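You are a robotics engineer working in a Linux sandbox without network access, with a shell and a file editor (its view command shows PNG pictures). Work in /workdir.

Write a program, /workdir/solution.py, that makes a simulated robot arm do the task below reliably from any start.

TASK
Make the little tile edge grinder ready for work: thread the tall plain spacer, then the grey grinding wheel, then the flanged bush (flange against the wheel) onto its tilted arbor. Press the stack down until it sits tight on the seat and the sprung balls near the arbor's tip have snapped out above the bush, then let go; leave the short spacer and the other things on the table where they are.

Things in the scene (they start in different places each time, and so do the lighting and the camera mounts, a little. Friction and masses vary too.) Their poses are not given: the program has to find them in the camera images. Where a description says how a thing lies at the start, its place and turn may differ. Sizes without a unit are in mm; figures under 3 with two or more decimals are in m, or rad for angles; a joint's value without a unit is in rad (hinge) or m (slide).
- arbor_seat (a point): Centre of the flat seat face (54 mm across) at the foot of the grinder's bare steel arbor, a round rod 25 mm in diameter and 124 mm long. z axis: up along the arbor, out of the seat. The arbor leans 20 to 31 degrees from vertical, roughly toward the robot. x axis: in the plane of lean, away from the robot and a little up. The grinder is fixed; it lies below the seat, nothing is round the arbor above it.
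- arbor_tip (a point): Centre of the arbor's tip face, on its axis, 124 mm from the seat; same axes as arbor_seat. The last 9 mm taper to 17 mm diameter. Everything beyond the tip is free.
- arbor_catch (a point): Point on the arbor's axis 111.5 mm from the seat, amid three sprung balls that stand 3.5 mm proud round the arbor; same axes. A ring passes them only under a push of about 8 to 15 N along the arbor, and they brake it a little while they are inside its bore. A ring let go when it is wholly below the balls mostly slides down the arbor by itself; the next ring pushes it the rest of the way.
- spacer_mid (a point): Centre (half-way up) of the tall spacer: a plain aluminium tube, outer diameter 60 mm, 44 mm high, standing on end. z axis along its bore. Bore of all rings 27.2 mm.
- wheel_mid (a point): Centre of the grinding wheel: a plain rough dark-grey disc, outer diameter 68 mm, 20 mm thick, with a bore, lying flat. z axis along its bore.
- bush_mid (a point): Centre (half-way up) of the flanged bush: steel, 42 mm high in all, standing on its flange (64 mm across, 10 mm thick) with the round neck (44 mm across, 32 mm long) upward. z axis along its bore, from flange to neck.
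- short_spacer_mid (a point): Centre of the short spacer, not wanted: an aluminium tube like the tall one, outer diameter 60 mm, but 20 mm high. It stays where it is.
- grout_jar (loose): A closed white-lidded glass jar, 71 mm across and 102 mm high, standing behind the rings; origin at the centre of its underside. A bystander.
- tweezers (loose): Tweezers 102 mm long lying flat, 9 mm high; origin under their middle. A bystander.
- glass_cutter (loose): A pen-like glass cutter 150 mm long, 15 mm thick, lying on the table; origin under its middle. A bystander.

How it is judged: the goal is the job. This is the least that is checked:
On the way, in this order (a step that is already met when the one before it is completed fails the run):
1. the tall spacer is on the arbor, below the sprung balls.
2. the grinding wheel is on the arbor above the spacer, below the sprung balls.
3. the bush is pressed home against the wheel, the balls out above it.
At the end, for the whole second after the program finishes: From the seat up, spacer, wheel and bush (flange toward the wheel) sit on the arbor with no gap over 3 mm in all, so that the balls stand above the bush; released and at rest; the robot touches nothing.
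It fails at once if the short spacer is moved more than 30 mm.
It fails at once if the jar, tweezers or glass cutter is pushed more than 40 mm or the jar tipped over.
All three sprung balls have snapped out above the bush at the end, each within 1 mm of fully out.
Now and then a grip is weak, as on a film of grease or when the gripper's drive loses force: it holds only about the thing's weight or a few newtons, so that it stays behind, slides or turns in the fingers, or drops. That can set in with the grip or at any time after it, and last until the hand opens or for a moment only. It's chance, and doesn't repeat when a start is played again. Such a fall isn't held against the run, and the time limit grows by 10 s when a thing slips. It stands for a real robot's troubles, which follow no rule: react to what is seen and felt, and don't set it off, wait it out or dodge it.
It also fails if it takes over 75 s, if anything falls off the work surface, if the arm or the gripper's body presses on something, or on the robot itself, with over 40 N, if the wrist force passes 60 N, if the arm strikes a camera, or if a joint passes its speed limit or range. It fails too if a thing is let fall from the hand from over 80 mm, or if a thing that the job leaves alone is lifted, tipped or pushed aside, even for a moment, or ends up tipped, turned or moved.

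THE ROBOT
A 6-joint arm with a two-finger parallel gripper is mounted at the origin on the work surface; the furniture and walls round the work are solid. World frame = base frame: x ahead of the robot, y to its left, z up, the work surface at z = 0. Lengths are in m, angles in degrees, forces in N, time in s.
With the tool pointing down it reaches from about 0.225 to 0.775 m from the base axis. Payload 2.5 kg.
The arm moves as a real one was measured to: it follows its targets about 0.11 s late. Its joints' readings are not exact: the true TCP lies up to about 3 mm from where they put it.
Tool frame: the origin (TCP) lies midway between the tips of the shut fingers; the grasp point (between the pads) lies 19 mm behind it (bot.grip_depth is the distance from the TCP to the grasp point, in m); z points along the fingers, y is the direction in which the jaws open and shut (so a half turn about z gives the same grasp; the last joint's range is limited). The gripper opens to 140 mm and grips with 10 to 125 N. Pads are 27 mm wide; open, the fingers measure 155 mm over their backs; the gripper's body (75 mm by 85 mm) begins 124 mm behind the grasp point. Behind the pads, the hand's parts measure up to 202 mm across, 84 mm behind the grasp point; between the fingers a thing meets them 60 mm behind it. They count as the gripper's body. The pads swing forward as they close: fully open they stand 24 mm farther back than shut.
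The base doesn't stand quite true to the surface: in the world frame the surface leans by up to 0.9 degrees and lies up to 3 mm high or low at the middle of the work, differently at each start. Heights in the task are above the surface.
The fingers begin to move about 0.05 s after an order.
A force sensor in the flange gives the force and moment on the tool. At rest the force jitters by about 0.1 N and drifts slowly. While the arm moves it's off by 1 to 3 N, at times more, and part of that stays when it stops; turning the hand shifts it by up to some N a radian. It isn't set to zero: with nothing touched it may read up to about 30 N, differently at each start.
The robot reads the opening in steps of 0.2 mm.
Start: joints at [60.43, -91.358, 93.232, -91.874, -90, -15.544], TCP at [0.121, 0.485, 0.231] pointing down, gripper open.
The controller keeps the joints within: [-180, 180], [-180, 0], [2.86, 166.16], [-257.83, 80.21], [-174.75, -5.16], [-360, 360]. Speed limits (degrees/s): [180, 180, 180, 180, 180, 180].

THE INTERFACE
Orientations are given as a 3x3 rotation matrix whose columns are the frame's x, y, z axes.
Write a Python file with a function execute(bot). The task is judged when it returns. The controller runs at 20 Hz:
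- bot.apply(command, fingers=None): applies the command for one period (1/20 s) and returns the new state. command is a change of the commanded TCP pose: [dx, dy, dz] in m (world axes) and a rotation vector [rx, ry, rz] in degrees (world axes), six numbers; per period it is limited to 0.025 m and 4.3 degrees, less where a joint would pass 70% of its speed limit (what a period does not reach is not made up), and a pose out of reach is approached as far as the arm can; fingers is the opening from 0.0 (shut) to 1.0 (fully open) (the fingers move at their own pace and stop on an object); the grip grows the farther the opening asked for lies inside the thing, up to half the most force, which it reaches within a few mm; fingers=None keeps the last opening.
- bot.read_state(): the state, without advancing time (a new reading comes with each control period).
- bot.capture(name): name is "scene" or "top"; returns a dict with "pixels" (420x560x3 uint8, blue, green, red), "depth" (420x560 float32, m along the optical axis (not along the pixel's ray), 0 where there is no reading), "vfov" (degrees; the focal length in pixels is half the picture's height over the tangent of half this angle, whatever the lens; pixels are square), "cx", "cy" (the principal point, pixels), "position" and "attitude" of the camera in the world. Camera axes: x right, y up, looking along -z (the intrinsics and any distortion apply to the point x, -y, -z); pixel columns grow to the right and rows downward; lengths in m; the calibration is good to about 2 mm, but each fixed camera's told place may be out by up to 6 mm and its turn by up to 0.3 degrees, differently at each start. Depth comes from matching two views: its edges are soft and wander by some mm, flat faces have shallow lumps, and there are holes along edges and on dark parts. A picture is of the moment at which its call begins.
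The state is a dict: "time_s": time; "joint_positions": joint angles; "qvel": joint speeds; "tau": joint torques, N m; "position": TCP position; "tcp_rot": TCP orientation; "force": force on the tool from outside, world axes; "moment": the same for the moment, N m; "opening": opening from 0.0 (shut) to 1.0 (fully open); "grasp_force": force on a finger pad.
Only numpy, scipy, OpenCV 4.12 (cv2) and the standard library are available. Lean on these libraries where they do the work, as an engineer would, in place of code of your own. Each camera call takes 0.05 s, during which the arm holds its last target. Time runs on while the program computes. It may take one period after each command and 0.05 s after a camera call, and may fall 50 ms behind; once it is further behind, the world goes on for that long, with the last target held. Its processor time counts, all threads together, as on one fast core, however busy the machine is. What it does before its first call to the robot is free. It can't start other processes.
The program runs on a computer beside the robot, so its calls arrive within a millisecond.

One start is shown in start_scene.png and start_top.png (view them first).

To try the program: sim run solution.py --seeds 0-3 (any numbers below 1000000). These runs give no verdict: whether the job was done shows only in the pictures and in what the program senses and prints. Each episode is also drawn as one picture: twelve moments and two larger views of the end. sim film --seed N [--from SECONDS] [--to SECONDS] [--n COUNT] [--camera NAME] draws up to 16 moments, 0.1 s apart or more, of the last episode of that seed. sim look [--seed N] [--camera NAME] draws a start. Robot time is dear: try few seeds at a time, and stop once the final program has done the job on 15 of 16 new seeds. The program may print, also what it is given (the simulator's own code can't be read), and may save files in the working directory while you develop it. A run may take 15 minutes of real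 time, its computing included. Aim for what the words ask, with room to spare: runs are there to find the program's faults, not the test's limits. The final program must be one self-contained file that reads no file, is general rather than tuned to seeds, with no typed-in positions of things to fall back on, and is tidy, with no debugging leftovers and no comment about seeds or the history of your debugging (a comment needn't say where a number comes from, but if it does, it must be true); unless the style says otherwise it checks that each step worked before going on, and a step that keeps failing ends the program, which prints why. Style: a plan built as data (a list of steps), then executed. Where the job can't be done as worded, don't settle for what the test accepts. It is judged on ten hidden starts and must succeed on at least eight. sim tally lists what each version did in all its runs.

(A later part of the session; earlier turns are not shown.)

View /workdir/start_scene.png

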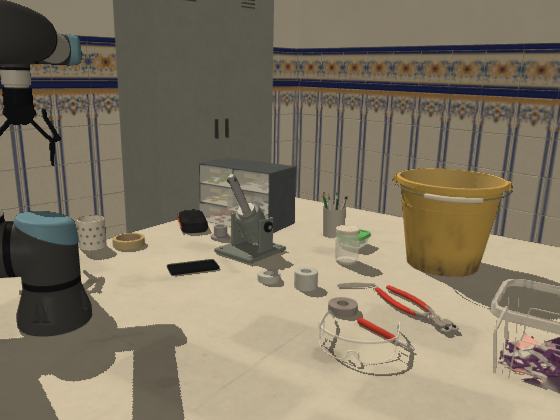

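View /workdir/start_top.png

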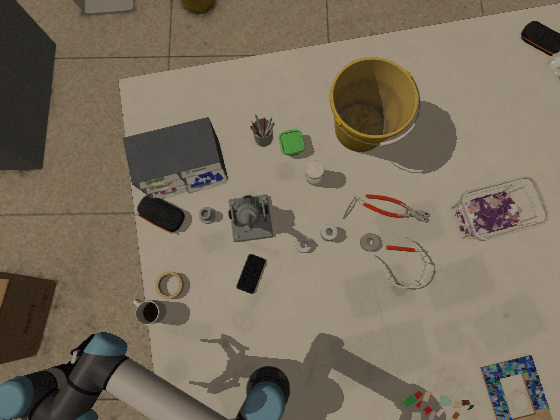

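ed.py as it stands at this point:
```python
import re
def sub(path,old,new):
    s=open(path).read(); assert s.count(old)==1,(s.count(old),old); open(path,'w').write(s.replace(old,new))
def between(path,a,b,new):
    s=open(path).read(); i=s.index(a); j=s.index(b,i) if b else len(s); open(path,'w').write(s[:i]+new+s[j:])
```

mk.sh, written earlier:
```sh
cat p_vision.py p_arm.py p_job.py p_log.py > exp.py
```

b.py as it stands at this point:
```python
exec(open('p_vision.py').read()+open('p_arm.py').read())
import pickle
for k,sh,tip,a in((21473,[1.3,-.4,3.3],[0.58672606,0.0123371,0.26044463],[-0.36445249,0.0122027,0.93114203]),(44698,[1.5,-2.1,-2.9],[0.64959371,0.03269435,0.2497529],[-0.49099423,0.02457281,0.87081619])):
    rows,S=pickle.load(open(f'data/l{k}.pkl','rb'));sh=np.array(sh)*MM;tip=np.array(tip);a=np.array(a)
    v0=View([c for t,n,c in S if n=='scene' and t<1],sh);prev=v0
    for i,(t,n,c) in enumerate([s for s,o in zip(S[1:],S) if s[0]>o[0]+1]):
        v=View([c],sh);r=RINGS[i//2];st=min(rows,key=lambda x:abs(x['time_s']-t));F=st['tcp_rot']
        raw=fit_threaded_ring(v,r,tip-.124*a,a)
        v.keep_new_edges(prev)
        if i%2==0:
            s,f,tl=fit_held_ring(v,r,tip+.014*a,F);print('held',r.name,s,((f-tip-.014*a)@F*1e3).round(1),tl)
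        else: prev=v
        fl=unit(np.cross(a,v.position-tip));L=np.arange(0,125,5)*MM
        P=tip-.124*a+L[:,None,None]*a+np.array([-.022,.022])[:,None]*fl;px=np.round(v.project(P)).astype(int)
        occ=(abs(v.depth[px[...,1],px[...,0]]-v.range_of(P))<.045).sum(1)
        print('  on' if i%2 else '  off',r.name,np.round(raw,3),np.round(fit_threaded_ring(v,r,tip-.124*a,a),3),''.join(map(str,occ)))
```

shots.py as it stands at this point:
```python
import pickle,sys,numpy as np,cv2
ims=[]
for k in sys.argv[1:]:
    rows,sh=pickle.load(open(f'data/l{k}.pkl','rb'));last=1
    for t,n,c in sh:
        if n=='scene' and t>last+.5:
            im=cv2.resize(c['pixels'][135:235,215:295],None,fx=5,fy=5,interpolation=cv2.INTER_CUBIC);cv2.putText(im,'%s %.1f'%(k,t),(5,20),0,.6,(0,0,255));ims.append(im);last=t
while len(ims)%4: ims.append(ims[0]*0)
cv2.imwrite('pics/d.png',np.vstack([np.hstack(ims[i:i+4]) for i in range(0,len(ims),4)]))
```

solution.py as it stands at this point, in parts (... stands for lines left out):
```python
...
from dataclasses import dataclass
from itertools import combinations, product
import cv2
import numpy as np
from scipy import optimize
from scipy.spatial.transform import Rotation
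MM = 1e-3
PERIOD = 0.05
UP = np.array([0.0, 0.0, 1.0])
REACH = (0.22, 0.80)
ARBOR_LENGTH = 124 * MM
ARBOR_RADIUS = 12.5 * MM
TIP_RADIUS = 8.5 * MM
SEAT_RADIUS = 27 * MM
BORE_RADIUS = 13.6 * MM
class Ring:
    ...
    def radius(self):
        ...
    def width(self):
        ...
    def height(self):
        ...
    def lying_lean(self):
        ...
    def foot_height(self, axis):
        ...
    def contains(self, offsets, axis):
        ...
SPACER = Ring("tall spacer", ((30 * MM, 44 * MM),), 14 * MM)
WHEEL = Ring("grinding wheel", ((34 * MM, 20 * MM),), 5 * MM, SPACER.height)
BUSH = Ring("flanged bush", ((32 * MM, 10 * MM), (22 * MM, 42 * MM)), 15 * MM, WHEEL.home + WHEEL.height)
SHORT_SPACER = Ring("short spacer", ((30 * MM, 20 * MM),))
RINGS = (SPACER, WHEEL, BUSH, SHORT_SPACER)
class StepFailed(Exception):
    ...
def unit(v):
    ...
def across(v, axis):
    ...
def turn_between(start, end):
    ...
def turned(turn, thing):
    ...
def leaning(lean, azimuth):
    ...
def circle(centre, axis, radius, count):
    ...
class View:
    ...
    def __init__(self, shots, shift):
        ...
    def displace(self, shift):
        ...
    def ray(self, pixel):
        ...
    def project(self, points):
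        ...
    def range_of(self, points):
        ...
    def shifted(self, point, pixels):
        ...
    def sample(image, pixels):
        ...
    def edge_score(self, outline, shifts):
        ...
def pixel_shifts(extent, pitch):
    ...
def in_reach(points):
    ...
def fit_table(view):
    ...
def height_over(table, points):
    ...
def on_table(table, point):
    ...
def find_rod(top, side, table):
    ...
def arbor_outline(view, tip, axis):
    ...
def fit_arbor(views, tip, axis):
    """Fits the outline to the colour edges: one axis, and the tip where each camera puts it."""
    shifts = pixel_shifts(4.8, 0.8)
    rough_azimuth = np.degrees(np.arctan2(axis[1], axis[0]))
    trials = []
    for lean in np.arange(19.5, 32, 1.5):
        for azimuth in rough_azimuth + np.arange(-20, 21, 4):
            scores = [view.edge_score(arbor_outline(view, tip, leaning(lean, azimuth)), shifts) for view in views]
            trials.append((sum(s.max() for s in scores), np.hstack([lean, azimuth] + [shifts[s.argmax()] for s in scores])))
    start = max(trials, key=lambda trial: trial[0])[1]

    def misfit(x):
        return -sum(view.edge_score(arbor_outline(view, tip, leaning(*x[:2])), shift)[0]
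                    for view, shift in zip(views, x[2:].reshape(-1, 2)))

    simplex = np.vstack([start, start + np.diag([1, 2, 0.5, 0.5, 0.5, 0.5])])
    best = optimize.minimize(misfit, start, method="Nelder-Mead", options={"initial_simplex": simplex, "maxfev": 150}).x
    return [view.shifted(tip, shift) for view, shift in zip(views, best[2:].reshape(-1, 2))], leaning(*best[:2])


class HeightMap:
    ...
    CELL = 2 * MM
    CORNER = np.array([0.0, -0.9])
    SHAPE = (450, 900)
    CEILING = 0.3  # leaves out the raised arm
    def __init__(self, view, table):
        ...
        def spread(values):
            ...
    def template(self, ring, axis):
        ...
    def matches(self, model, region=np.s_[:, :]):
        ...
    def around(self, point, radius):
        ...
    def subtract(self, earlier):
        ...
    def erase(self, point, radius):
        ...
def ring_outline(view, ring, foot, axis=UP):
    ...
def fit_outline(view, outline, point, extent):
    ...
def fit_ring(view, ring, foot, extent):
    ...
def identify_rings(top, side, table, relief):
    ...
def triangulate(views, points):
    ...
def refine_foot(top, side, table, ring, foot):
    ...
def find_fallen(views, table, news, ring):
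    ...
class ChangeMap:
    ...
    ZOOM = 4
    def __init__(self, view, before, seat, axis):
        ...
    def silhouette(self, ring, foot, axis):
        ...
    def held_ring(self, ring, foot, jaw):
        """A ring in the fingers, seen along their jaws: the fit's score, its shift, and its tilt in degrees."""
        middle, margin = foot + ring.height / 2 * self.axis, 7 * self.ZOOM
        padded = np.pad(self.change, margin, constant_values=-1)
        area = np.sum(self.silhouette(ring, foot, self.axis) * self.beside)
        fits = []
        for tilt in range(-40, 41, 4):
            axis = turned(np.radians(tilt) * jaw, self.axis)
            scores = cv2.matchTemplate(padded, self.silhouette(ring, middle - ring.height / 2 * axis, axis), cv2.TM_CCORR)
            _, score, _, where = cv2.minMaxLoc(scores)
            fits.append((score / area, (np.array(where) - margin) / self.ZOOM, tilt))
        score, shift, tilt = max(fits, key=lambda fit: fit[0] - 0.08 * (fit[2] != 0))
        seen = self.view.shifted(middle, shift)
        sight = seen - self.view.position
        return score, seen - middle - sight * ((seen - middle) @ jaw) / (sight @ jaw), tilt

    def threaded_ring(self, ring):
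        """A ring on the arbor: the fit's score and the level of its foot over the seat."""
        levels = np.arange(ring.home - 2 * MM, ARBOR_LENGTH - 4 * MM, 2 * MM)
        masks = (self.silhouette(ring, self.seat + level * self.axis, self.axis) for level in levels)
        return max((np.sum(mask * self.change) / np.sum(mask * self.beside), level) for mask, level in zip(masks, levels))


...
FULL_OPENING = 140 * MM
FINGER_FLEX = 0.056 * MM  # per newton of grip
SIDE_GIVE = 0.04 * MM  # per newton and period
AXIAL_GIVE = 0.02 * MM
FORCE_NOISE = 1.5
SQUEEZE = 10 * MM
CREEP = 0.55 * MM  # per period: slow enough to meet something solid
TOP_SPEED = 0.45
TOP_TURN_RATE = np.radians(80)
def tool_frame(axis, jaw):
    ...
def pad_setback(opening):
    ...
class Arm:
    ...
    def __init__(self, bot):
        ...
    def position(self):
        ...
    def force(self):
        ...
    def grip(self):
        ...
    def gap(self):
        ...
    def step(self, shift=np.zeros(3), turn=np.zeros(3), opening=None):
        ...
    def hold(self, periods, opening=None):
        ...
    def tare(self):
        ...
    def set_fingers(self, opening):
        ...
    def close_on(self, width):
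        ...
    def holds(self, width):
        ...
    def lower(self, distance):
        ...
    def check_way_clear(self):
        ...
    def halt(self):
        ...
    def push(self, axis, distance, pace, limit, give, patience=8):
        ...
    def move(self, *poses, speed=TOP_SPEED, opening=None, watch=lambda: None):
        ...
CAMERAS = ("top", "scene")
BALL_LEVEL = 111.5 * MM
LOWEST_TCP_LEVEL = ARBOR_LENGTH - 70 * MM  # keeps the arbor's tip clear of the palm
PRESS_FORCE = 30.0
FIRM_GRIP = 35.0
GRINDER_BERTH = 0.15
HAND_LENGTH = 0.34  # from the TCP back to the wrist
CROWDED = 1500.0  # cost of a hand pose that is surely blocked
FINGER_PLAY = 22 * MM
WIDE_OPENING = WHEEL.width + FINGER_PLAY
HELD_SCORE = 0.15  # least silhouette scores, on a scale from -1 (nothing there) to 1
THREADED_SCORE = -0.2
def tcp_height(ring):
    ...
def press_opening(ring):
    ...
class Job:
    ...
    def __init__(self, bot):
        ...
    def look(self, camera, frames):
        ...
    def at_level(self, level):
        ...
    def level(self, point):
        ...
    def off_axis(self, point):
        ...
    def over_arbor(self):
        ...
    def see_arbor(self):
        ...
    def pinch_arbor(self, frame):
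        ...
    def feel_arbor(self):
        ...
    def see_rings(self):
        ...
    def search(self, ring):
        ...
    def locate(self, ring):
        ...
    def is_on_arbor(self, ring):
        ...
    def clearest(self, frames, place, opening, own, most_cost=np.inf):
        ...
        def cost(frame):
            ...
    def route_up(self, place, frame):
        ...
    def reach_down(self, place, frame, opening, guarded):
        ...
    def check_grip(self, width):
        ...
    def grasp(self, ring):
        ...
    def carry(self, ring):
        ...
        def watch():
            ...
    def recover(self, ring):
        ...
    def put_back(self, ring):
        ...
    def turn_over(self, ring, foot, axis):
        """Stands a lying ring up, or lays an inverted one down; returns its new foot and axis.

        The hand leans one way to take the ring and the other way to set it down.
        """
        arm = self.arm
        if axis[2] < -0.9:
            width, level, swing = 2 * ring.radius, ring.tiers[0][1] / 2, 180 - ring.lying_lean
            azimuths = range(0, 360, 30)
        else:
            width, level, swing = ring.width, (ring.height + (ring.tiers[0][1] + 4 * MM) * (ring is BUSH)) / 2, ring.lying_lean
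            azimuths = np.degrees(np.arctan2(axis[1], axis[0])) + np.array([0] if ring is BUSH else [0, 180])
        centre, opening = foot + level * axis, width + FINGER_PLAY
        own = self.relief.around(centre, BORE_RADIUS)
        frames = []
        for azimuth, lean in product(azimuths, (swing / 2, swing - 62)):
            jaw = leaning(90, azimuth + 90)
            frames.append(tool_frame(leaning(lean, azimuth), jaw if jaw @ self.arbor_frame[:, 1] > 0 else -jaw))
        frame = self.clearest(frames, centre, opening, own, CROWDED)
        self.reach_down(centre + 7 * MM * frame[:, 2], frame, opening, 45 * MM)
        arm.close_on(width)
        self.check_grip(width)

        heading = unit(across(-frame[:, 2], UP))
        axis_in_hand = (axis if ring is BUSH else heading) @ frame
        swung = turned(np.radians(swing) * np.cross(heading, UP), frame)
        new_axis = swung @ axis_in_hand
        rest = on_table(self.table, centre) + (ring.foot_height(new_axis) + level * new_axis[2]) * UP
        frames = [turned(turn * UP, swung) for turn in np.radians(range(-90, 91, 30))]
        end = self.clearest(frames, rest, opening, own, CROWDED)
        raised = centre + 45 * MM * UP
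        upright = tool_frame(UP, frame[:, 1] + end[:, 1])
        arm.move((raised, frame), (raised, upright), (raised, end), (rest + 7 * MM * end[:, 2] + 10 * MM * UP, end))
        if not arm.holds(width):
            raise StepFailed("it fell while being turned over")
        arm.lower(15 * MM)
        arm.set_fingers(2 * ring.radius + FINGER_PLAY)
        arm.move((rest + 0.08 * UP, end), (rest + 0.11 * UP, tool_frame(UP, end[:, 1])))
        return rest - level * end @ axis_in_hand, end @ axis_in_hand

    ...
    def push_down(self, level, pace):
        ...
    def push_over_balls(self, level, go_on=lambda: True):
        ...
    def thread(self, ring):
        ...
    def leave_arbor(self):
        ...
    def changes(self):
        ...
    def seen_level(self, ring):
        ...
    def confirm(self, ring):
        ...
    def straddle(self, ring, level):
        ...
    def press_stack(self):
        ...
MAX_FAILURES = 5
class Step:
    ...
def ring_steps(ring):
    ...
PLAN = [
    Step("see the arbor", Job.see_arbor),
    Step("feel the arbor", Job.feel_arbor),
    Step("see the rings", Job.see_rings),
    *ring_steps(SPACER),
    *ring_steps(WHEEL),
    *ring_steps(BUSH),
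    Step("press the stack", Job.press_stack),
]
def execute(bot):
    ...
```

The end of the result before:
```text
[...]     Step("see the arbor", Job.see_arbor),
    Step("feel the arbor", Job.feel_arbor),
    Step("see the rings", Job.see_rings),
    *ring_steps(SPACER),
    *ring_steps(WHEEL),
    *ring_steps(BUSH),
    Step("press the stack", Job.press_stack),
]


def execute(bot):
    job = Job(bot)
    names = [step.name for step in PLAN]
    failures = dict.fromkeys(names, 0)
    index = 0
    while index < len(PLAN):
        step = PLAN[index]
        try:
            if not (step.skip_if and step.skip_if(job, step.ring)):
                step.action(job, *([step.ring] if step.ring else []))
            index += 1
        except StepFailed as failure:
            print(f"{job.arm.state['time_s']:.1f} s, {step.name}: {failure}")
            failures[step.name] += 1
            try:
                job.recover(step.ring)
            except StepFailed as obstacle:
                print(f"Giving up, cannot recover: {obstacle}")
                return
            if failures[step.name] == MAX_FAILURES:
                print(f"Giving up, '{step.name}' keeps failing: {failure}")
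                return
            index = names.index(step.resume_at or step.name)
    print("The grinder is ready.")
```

```bash
cd /workdir; cat > e7.py <<'E'
from ed import *
p='p_vision.py'
sub(p,"            trials.append((sum(s.max() for s in scores), np.hstack([lean, azimuth] + [shifts[s.argmax()] for s in scores])))","            parameters = np.hstack([lean, azimuth] + [shifts[s.argmax()] for s in scores])\n            trials.append((sum(s.max() for s in scores), parameters))")
sub(p,"            scores = cv2.matchTemplate(padded, self.silhouette(ring, middle - ring.height / 2 * axis, axis), cv2.TM_CCORR)\n            _, score, _, where = cv2.minMaxLoc(scores)","            mask = self.silhouette(ring, middle - ring.height / 2 * axis, axis)\n            _, score, _, where = cv2.minMaxLoc(cv2.matchTemplate(padded, mask, cv2.TM_CCORR))")
sub(p,"        return max((np.sum(mask * self.change) / np.sum(mask * self.beside), level) for mask, level in zip(masks, levels))","        scores = (np.sum(mask * self.change) / np.sum(mask * self.beside) for mask in masks)\n        return max(zip(scores, levels))")
p='p_job.py'
sub(p,"            width, level, swing = ring.width, (ring.height + (ring.tiers[0][1] + 4 * MM) * (ring is BUSH)) / 2, ring.lying_lean\n","            width, swing = ring.width, ring.lying_lean\n            level = ring.height * (2 / 3 if ring is BUSH else 1 / 2)  # the pads must miss the flange\n")
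E
python3 e7.py && sh mk.sh && python3 -c "import solution" && awk 'length>120' solution.py && sim run solution.py --seeds 100-107
```

```text
seed 100: ran (56.25 s, 0.6 s of it while the program computed)
  peaks (forces smoothed over 0.04 s; joint_speed as a share of its limit): {'wrist_N': 32.79, 'joint_speed': 0.61}
  printed:
    39.8 s, carry the flanged bush: no firm grip (31 N at 43 mm)
    The stack is pressed home, 105.6 mm high.
    The grinder is ready.
seed 101: ran (53.72 s, 0.57 s of it while the program computed)
  peaks (forces smoothed over 0.04 s; joint_speed as a share of its limit): {'wrist_N': 33.58, 'joint_speed': 0.61}
  printed:
    37.5 s, grasp the flanged bush: no firm grip (13 N at 43 mm)
    The stack is pressed home, 105.8 mm high.
    The grinder is ready.
seed 102: ran (51.98 s, 0.57 s of it while the program computed)
  peaks (forces smoothed over 0.04 s; joint_speed as a share of its limit): {'wrist_N': 32.83, 'joint_speed': 0.58}
  printed:
    The stack is pressed home, 105.9 mm high.
    The grinder is ready.
seed 103: ran (54.05 s, 0.6 s of it while the program computed)
  peaks (forces smoothed over 0.04 s; joint_speed as a share of its limit): {'wrist_N': 38.26, 'joint_speed': 0.68}
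  printed:
    The stack is pressed home, 105.8 mm high.
    The grinder is ready.
seed 104: ran (50.87 s, 0.57 s of it while the program computed)
  peaks (forces smoothed over 0.04 s; joint_speed as a share of its limit): {'wrist_N': 31.71, 'joint_speed': 0.61}
  printed:
    The stack is pressed home, 105.8 mm high.
    The grinder is ready.
seed 105: ran (51.85 s, 0.55 s of it while the program computed)
  peaks (forces smoothed over 0.04 s; joint_speed as a share of its limit): {'wrist_N': 31.61, 'joint_speed': 0.53}
  printed:
    The stack is pressed home, 105.8 mm high.
    The grinder is ready.
seed 106: ran (54.06 s, 0.56 s of it while the program computed)
  peaks (forces smoothed over 0.04 s; joint_speed as a share of its limit): {'wrist_N': 32.84, 'joint_speed': 0.66}
  printed:
    The stack is pressed home, 105.8 mm high.
    The grinder is ready.
seed 107: ran (52.53 s, 0.62 s of it while the program computed)
  peaks (forces smoothed over 0.04 s; joint_speed as a share of its limit): {'wrist_N': 32.58, 'joint_speed': 0.48}
  printed:
    The stack is pressed home, 105.9 mm high.
    The grinder is ready.
seed 100 drawn, picture: /workdir/pics/film_44_100.png
seed 101 drawn, picture: /workdir/pics/film_44_101.png
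seed 102 drawn, picture: /workdir/pics/film_44_102.png
seed 103 drawn, picture: /workdir/pics/film_44_103.png
seed 104 drawn, picture: /workdir/pics/film_44_104.png
seed 105 drawn, picture: /workdir/pics/film_44_105.png
seed 106 drawn, picture: /workdir/pics/film_44_106.png
seed 107 drawn, picture: /workdir/pics/film_44_107.png
8 run
```

```bash
cd /workdir; sim run solution.py --seeds 108-115 | grep -v drawn; sim tally; python3 - <<'E'
import cv2,glob,numpy as np
T=[]
for s in range(100,116):
    im=cv2.imread(glob.glob(f'pics/film_*_{s}.png')[0])[820:1060,740:1100]
    im=cv2.resize(im,None,fx=1.35,fy=1.35,interpolation=cv2.INTER_CUBIC);cv2.putText(im,str(s),(5,20),0,.7,(0,0,255),2);T.append(im)
cv2.imwrite('pics/d.png',np.vstack([np.hstack(T[i:i+4]) for i in range(0,16,4)]))
E
```

View /workdir/pics/d.png

```text
seed 108: ran (57.25 s, 0.55 s of it while the program computed)
  peaks (forces smoothed over 0.04 s; joint_speed as a share of its limit): {'wrist_N': 31.46, 'joint_speed': 0.57}
  printed:
    25.8 s, grasp the grinding wheel: no firm grip (31 N at 66 mm)
    40.0 s, carry the flanged bush: no firm grip (32 N at 43 mm)
    The stack is pressed home, 105.8 mm high.
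    The grinder is ready.
seed 109: ran (51.8 s, 0.6 s of it while the program computed)
  peaks (forces smoothed over 0.04 s; joint_speed as a share of its limit): {'wrist_N': 30.99, 'joint_speed': 0.46}
  printed:
    The stack is pressed home, 105.8 mm high.
    The grinder is ready.
seed 110: ran (53.16 s, 0.61 s of it while the program computed)
  peaks (forces smoothed over 0.04 s; joint_speed as a share of its limit): {'wrist_N': 31.8, 'joint_speed': 0.47}
  printed:
    The stack is pressed home, 105.9 mm high.
    The grinder is ready.
seed 111: ran (58.2 s, 0.55 s of it while the program computed)
  peaks (forces smoothed over 0.04 s; joint_speed as a share of its limit): {'wrist_N': 35.51, 'joint_speed': 0.69}
  printed:
    28.7 s, grasp the grinding wheel: no firm grip (21 N at 66 mm)
    31.0 s, grasp the grinding wheel: no firm grip (27 N at 65 mm)
    The stack is pressed home, 106.1 mm high.
    The grinder is ready.
seed 112: ran (50.8 s, 0.55 s of it while the program computed)
  peaks (forces smoothed over 0.04 s; joint_speed as a share of its limit): {'wrist_N': 31.27, 'joint_speed': 0.51}
  printed:
    The stack is pressed home, 106.0 mm high.
    The grinder is ready.
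seed 113: ran (52.14 s, 0.54 s of it while the program computed)
  peaks (forces smoothed over 0.04 s; joint_speed as a share of its limit): {'wrist_N': 30.86, 'joint_speed': 0.51}
  printed:
    The stack is pressed home, 105.9 mm high.
    The grinder is ready.
seed 114: ran (52.87 s, 0.57 s of it while the program computed)
  peaks (forces smoothed over 0.04 s; joint_speed as a share of its limit): {'wrist_N': 30.43, 'joint_speed': 0.57}
  printed:
    The stack is pressed home, 106.1 mm high.
    The grinder is ready.
seed 115: ran (51.45 s, 0.55 s of it while the program computed)
  peaks (forces smoothed over 0.04 s; joint_speed as a share of its limit): {'wrist_N': 31.47, 'joint_speed': 0.64}
  printed:
    The stack is pressed home, 105.7 mm high.
    The grinder is ready.
8 run
version 1, grab.py: 8 runs, on seeds 0-7; peak wrist force 0 N, highest fall 0 mm, largest shift of a thing to be left alone 1 mm
version 2, exp.py: 1 runs, on seeds 2; peak wrist force 12 N, highest fall 0 mm, largest shift of a thing to be left alone 1 mm
version 3, exp.py: 2 runs, on seeds 5-6; peak wrist force 29 N, highest fall 21 mm, largest shift of a thing to be left alone 1 mm
version 4, exp.py: 5 runs, on seeds 0-4; peak wrist force 30 N, highest fall 20 mm, largest shift of a thing to be left alone 1 mm
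version 5, exp.py: 3 runs, on seeds 6-8; peak wrist force 33 N, highest fall 20 mm, largest shift of a thing to be left alone 1 mm
version 6, exp.py: 6 runs, on seeds 9-14; peak wrist force 60 N, highest fall 21 mm, largest shift of a thing to be left alone 1 mm
version 7, expf.py: 3 runs, on seeds 0-2; peak wrist force 55 N, highest fall 172 mm, largest shift of a thing to be left alone 1 mm
version 8, expf.py: 2 runs, on seeds 0,2; peak wrist force 34 N, highest fall 27 mm, largest shift of a thing to be left alone 1 mm
version 9, expf.py: 4 runs, on seeds 0-1,3,5; peak wrist force 34 N, highest fall 191 mm, largest shift of a thing to be left alone 1 mm
version 10, expf.py: 2 runs, on seeds 3,14; peak wrist force 34 N, highest fall 16 mm, largest shift of a thing to be left alone 1 mm
version 11, solution.py as it stands: 16 runs, on seeds 100-115; peak wrist force 38 N, highest fall 26 mm, largest shift of a thing to be left alone 1 mm
```

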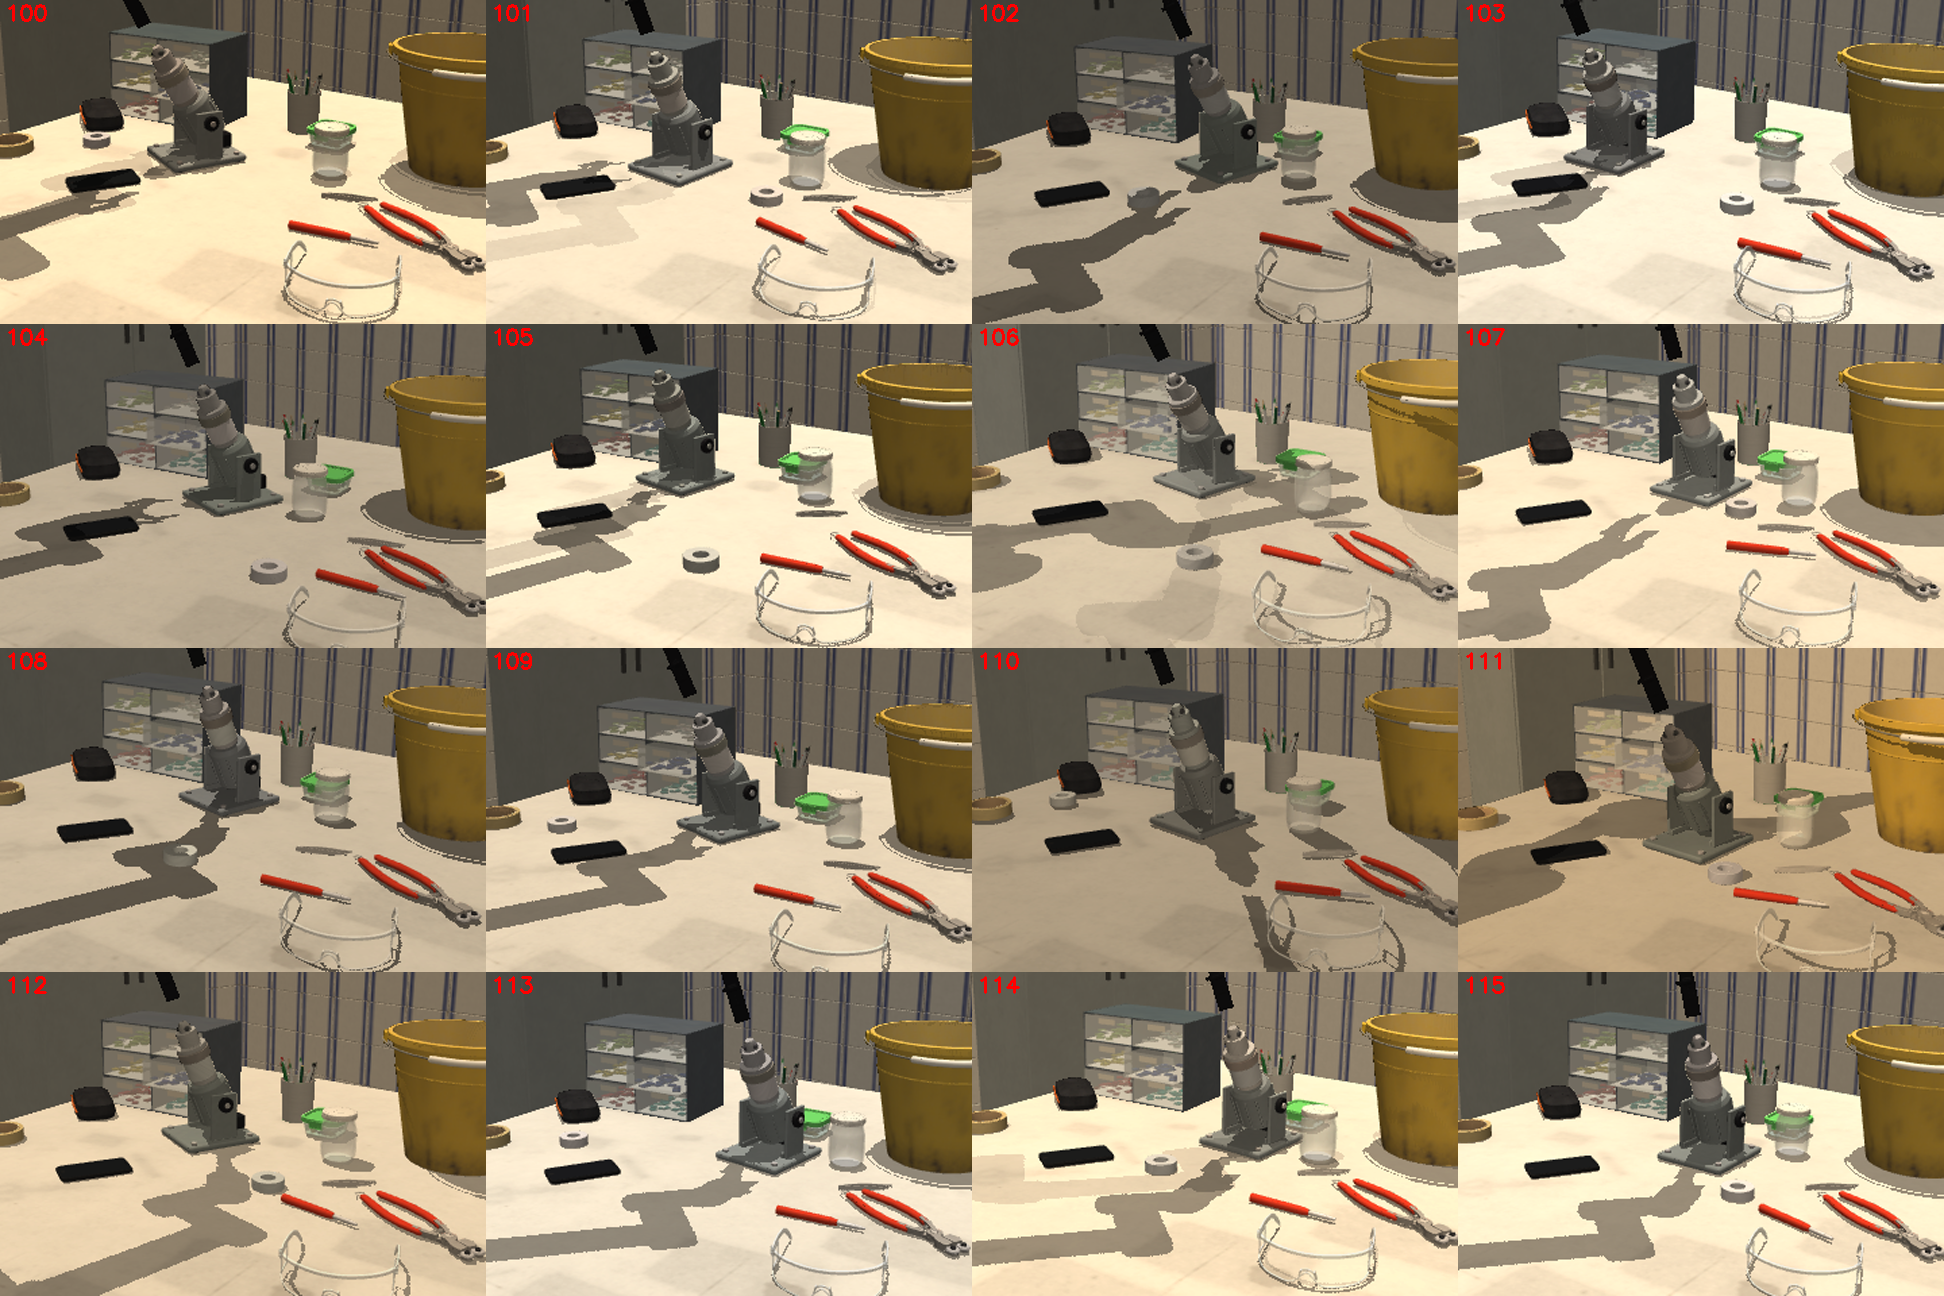

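```bash
cd /workdir; grep -n -i -E "dbg|debug|seed|pickle|open\(|print\(|^import|^from" solution.py; wc -l solution.py
```

```text
9:from dataclasses import dataclass
10:from itertools import combinations, product
12:import cv2
13:import numpy as np
14:from scipy import optimize
15:from scipy.spatial.transform import Rotation
1015:        print(f"The stack is pressed home, {(height + excess) / MM:.1f} mm high.")
1066:            print(f"{job.arm.state['time_s']:.1f} s, {step.name}: {failure}")
1071:                print(f"Giving up, cannot recover: {obstacle}")
1074:                print(f"Giving up, '{step.name}' keeps failing: {failure}")
1077:    print("The grinder is ready.")
1077 solution.py
```

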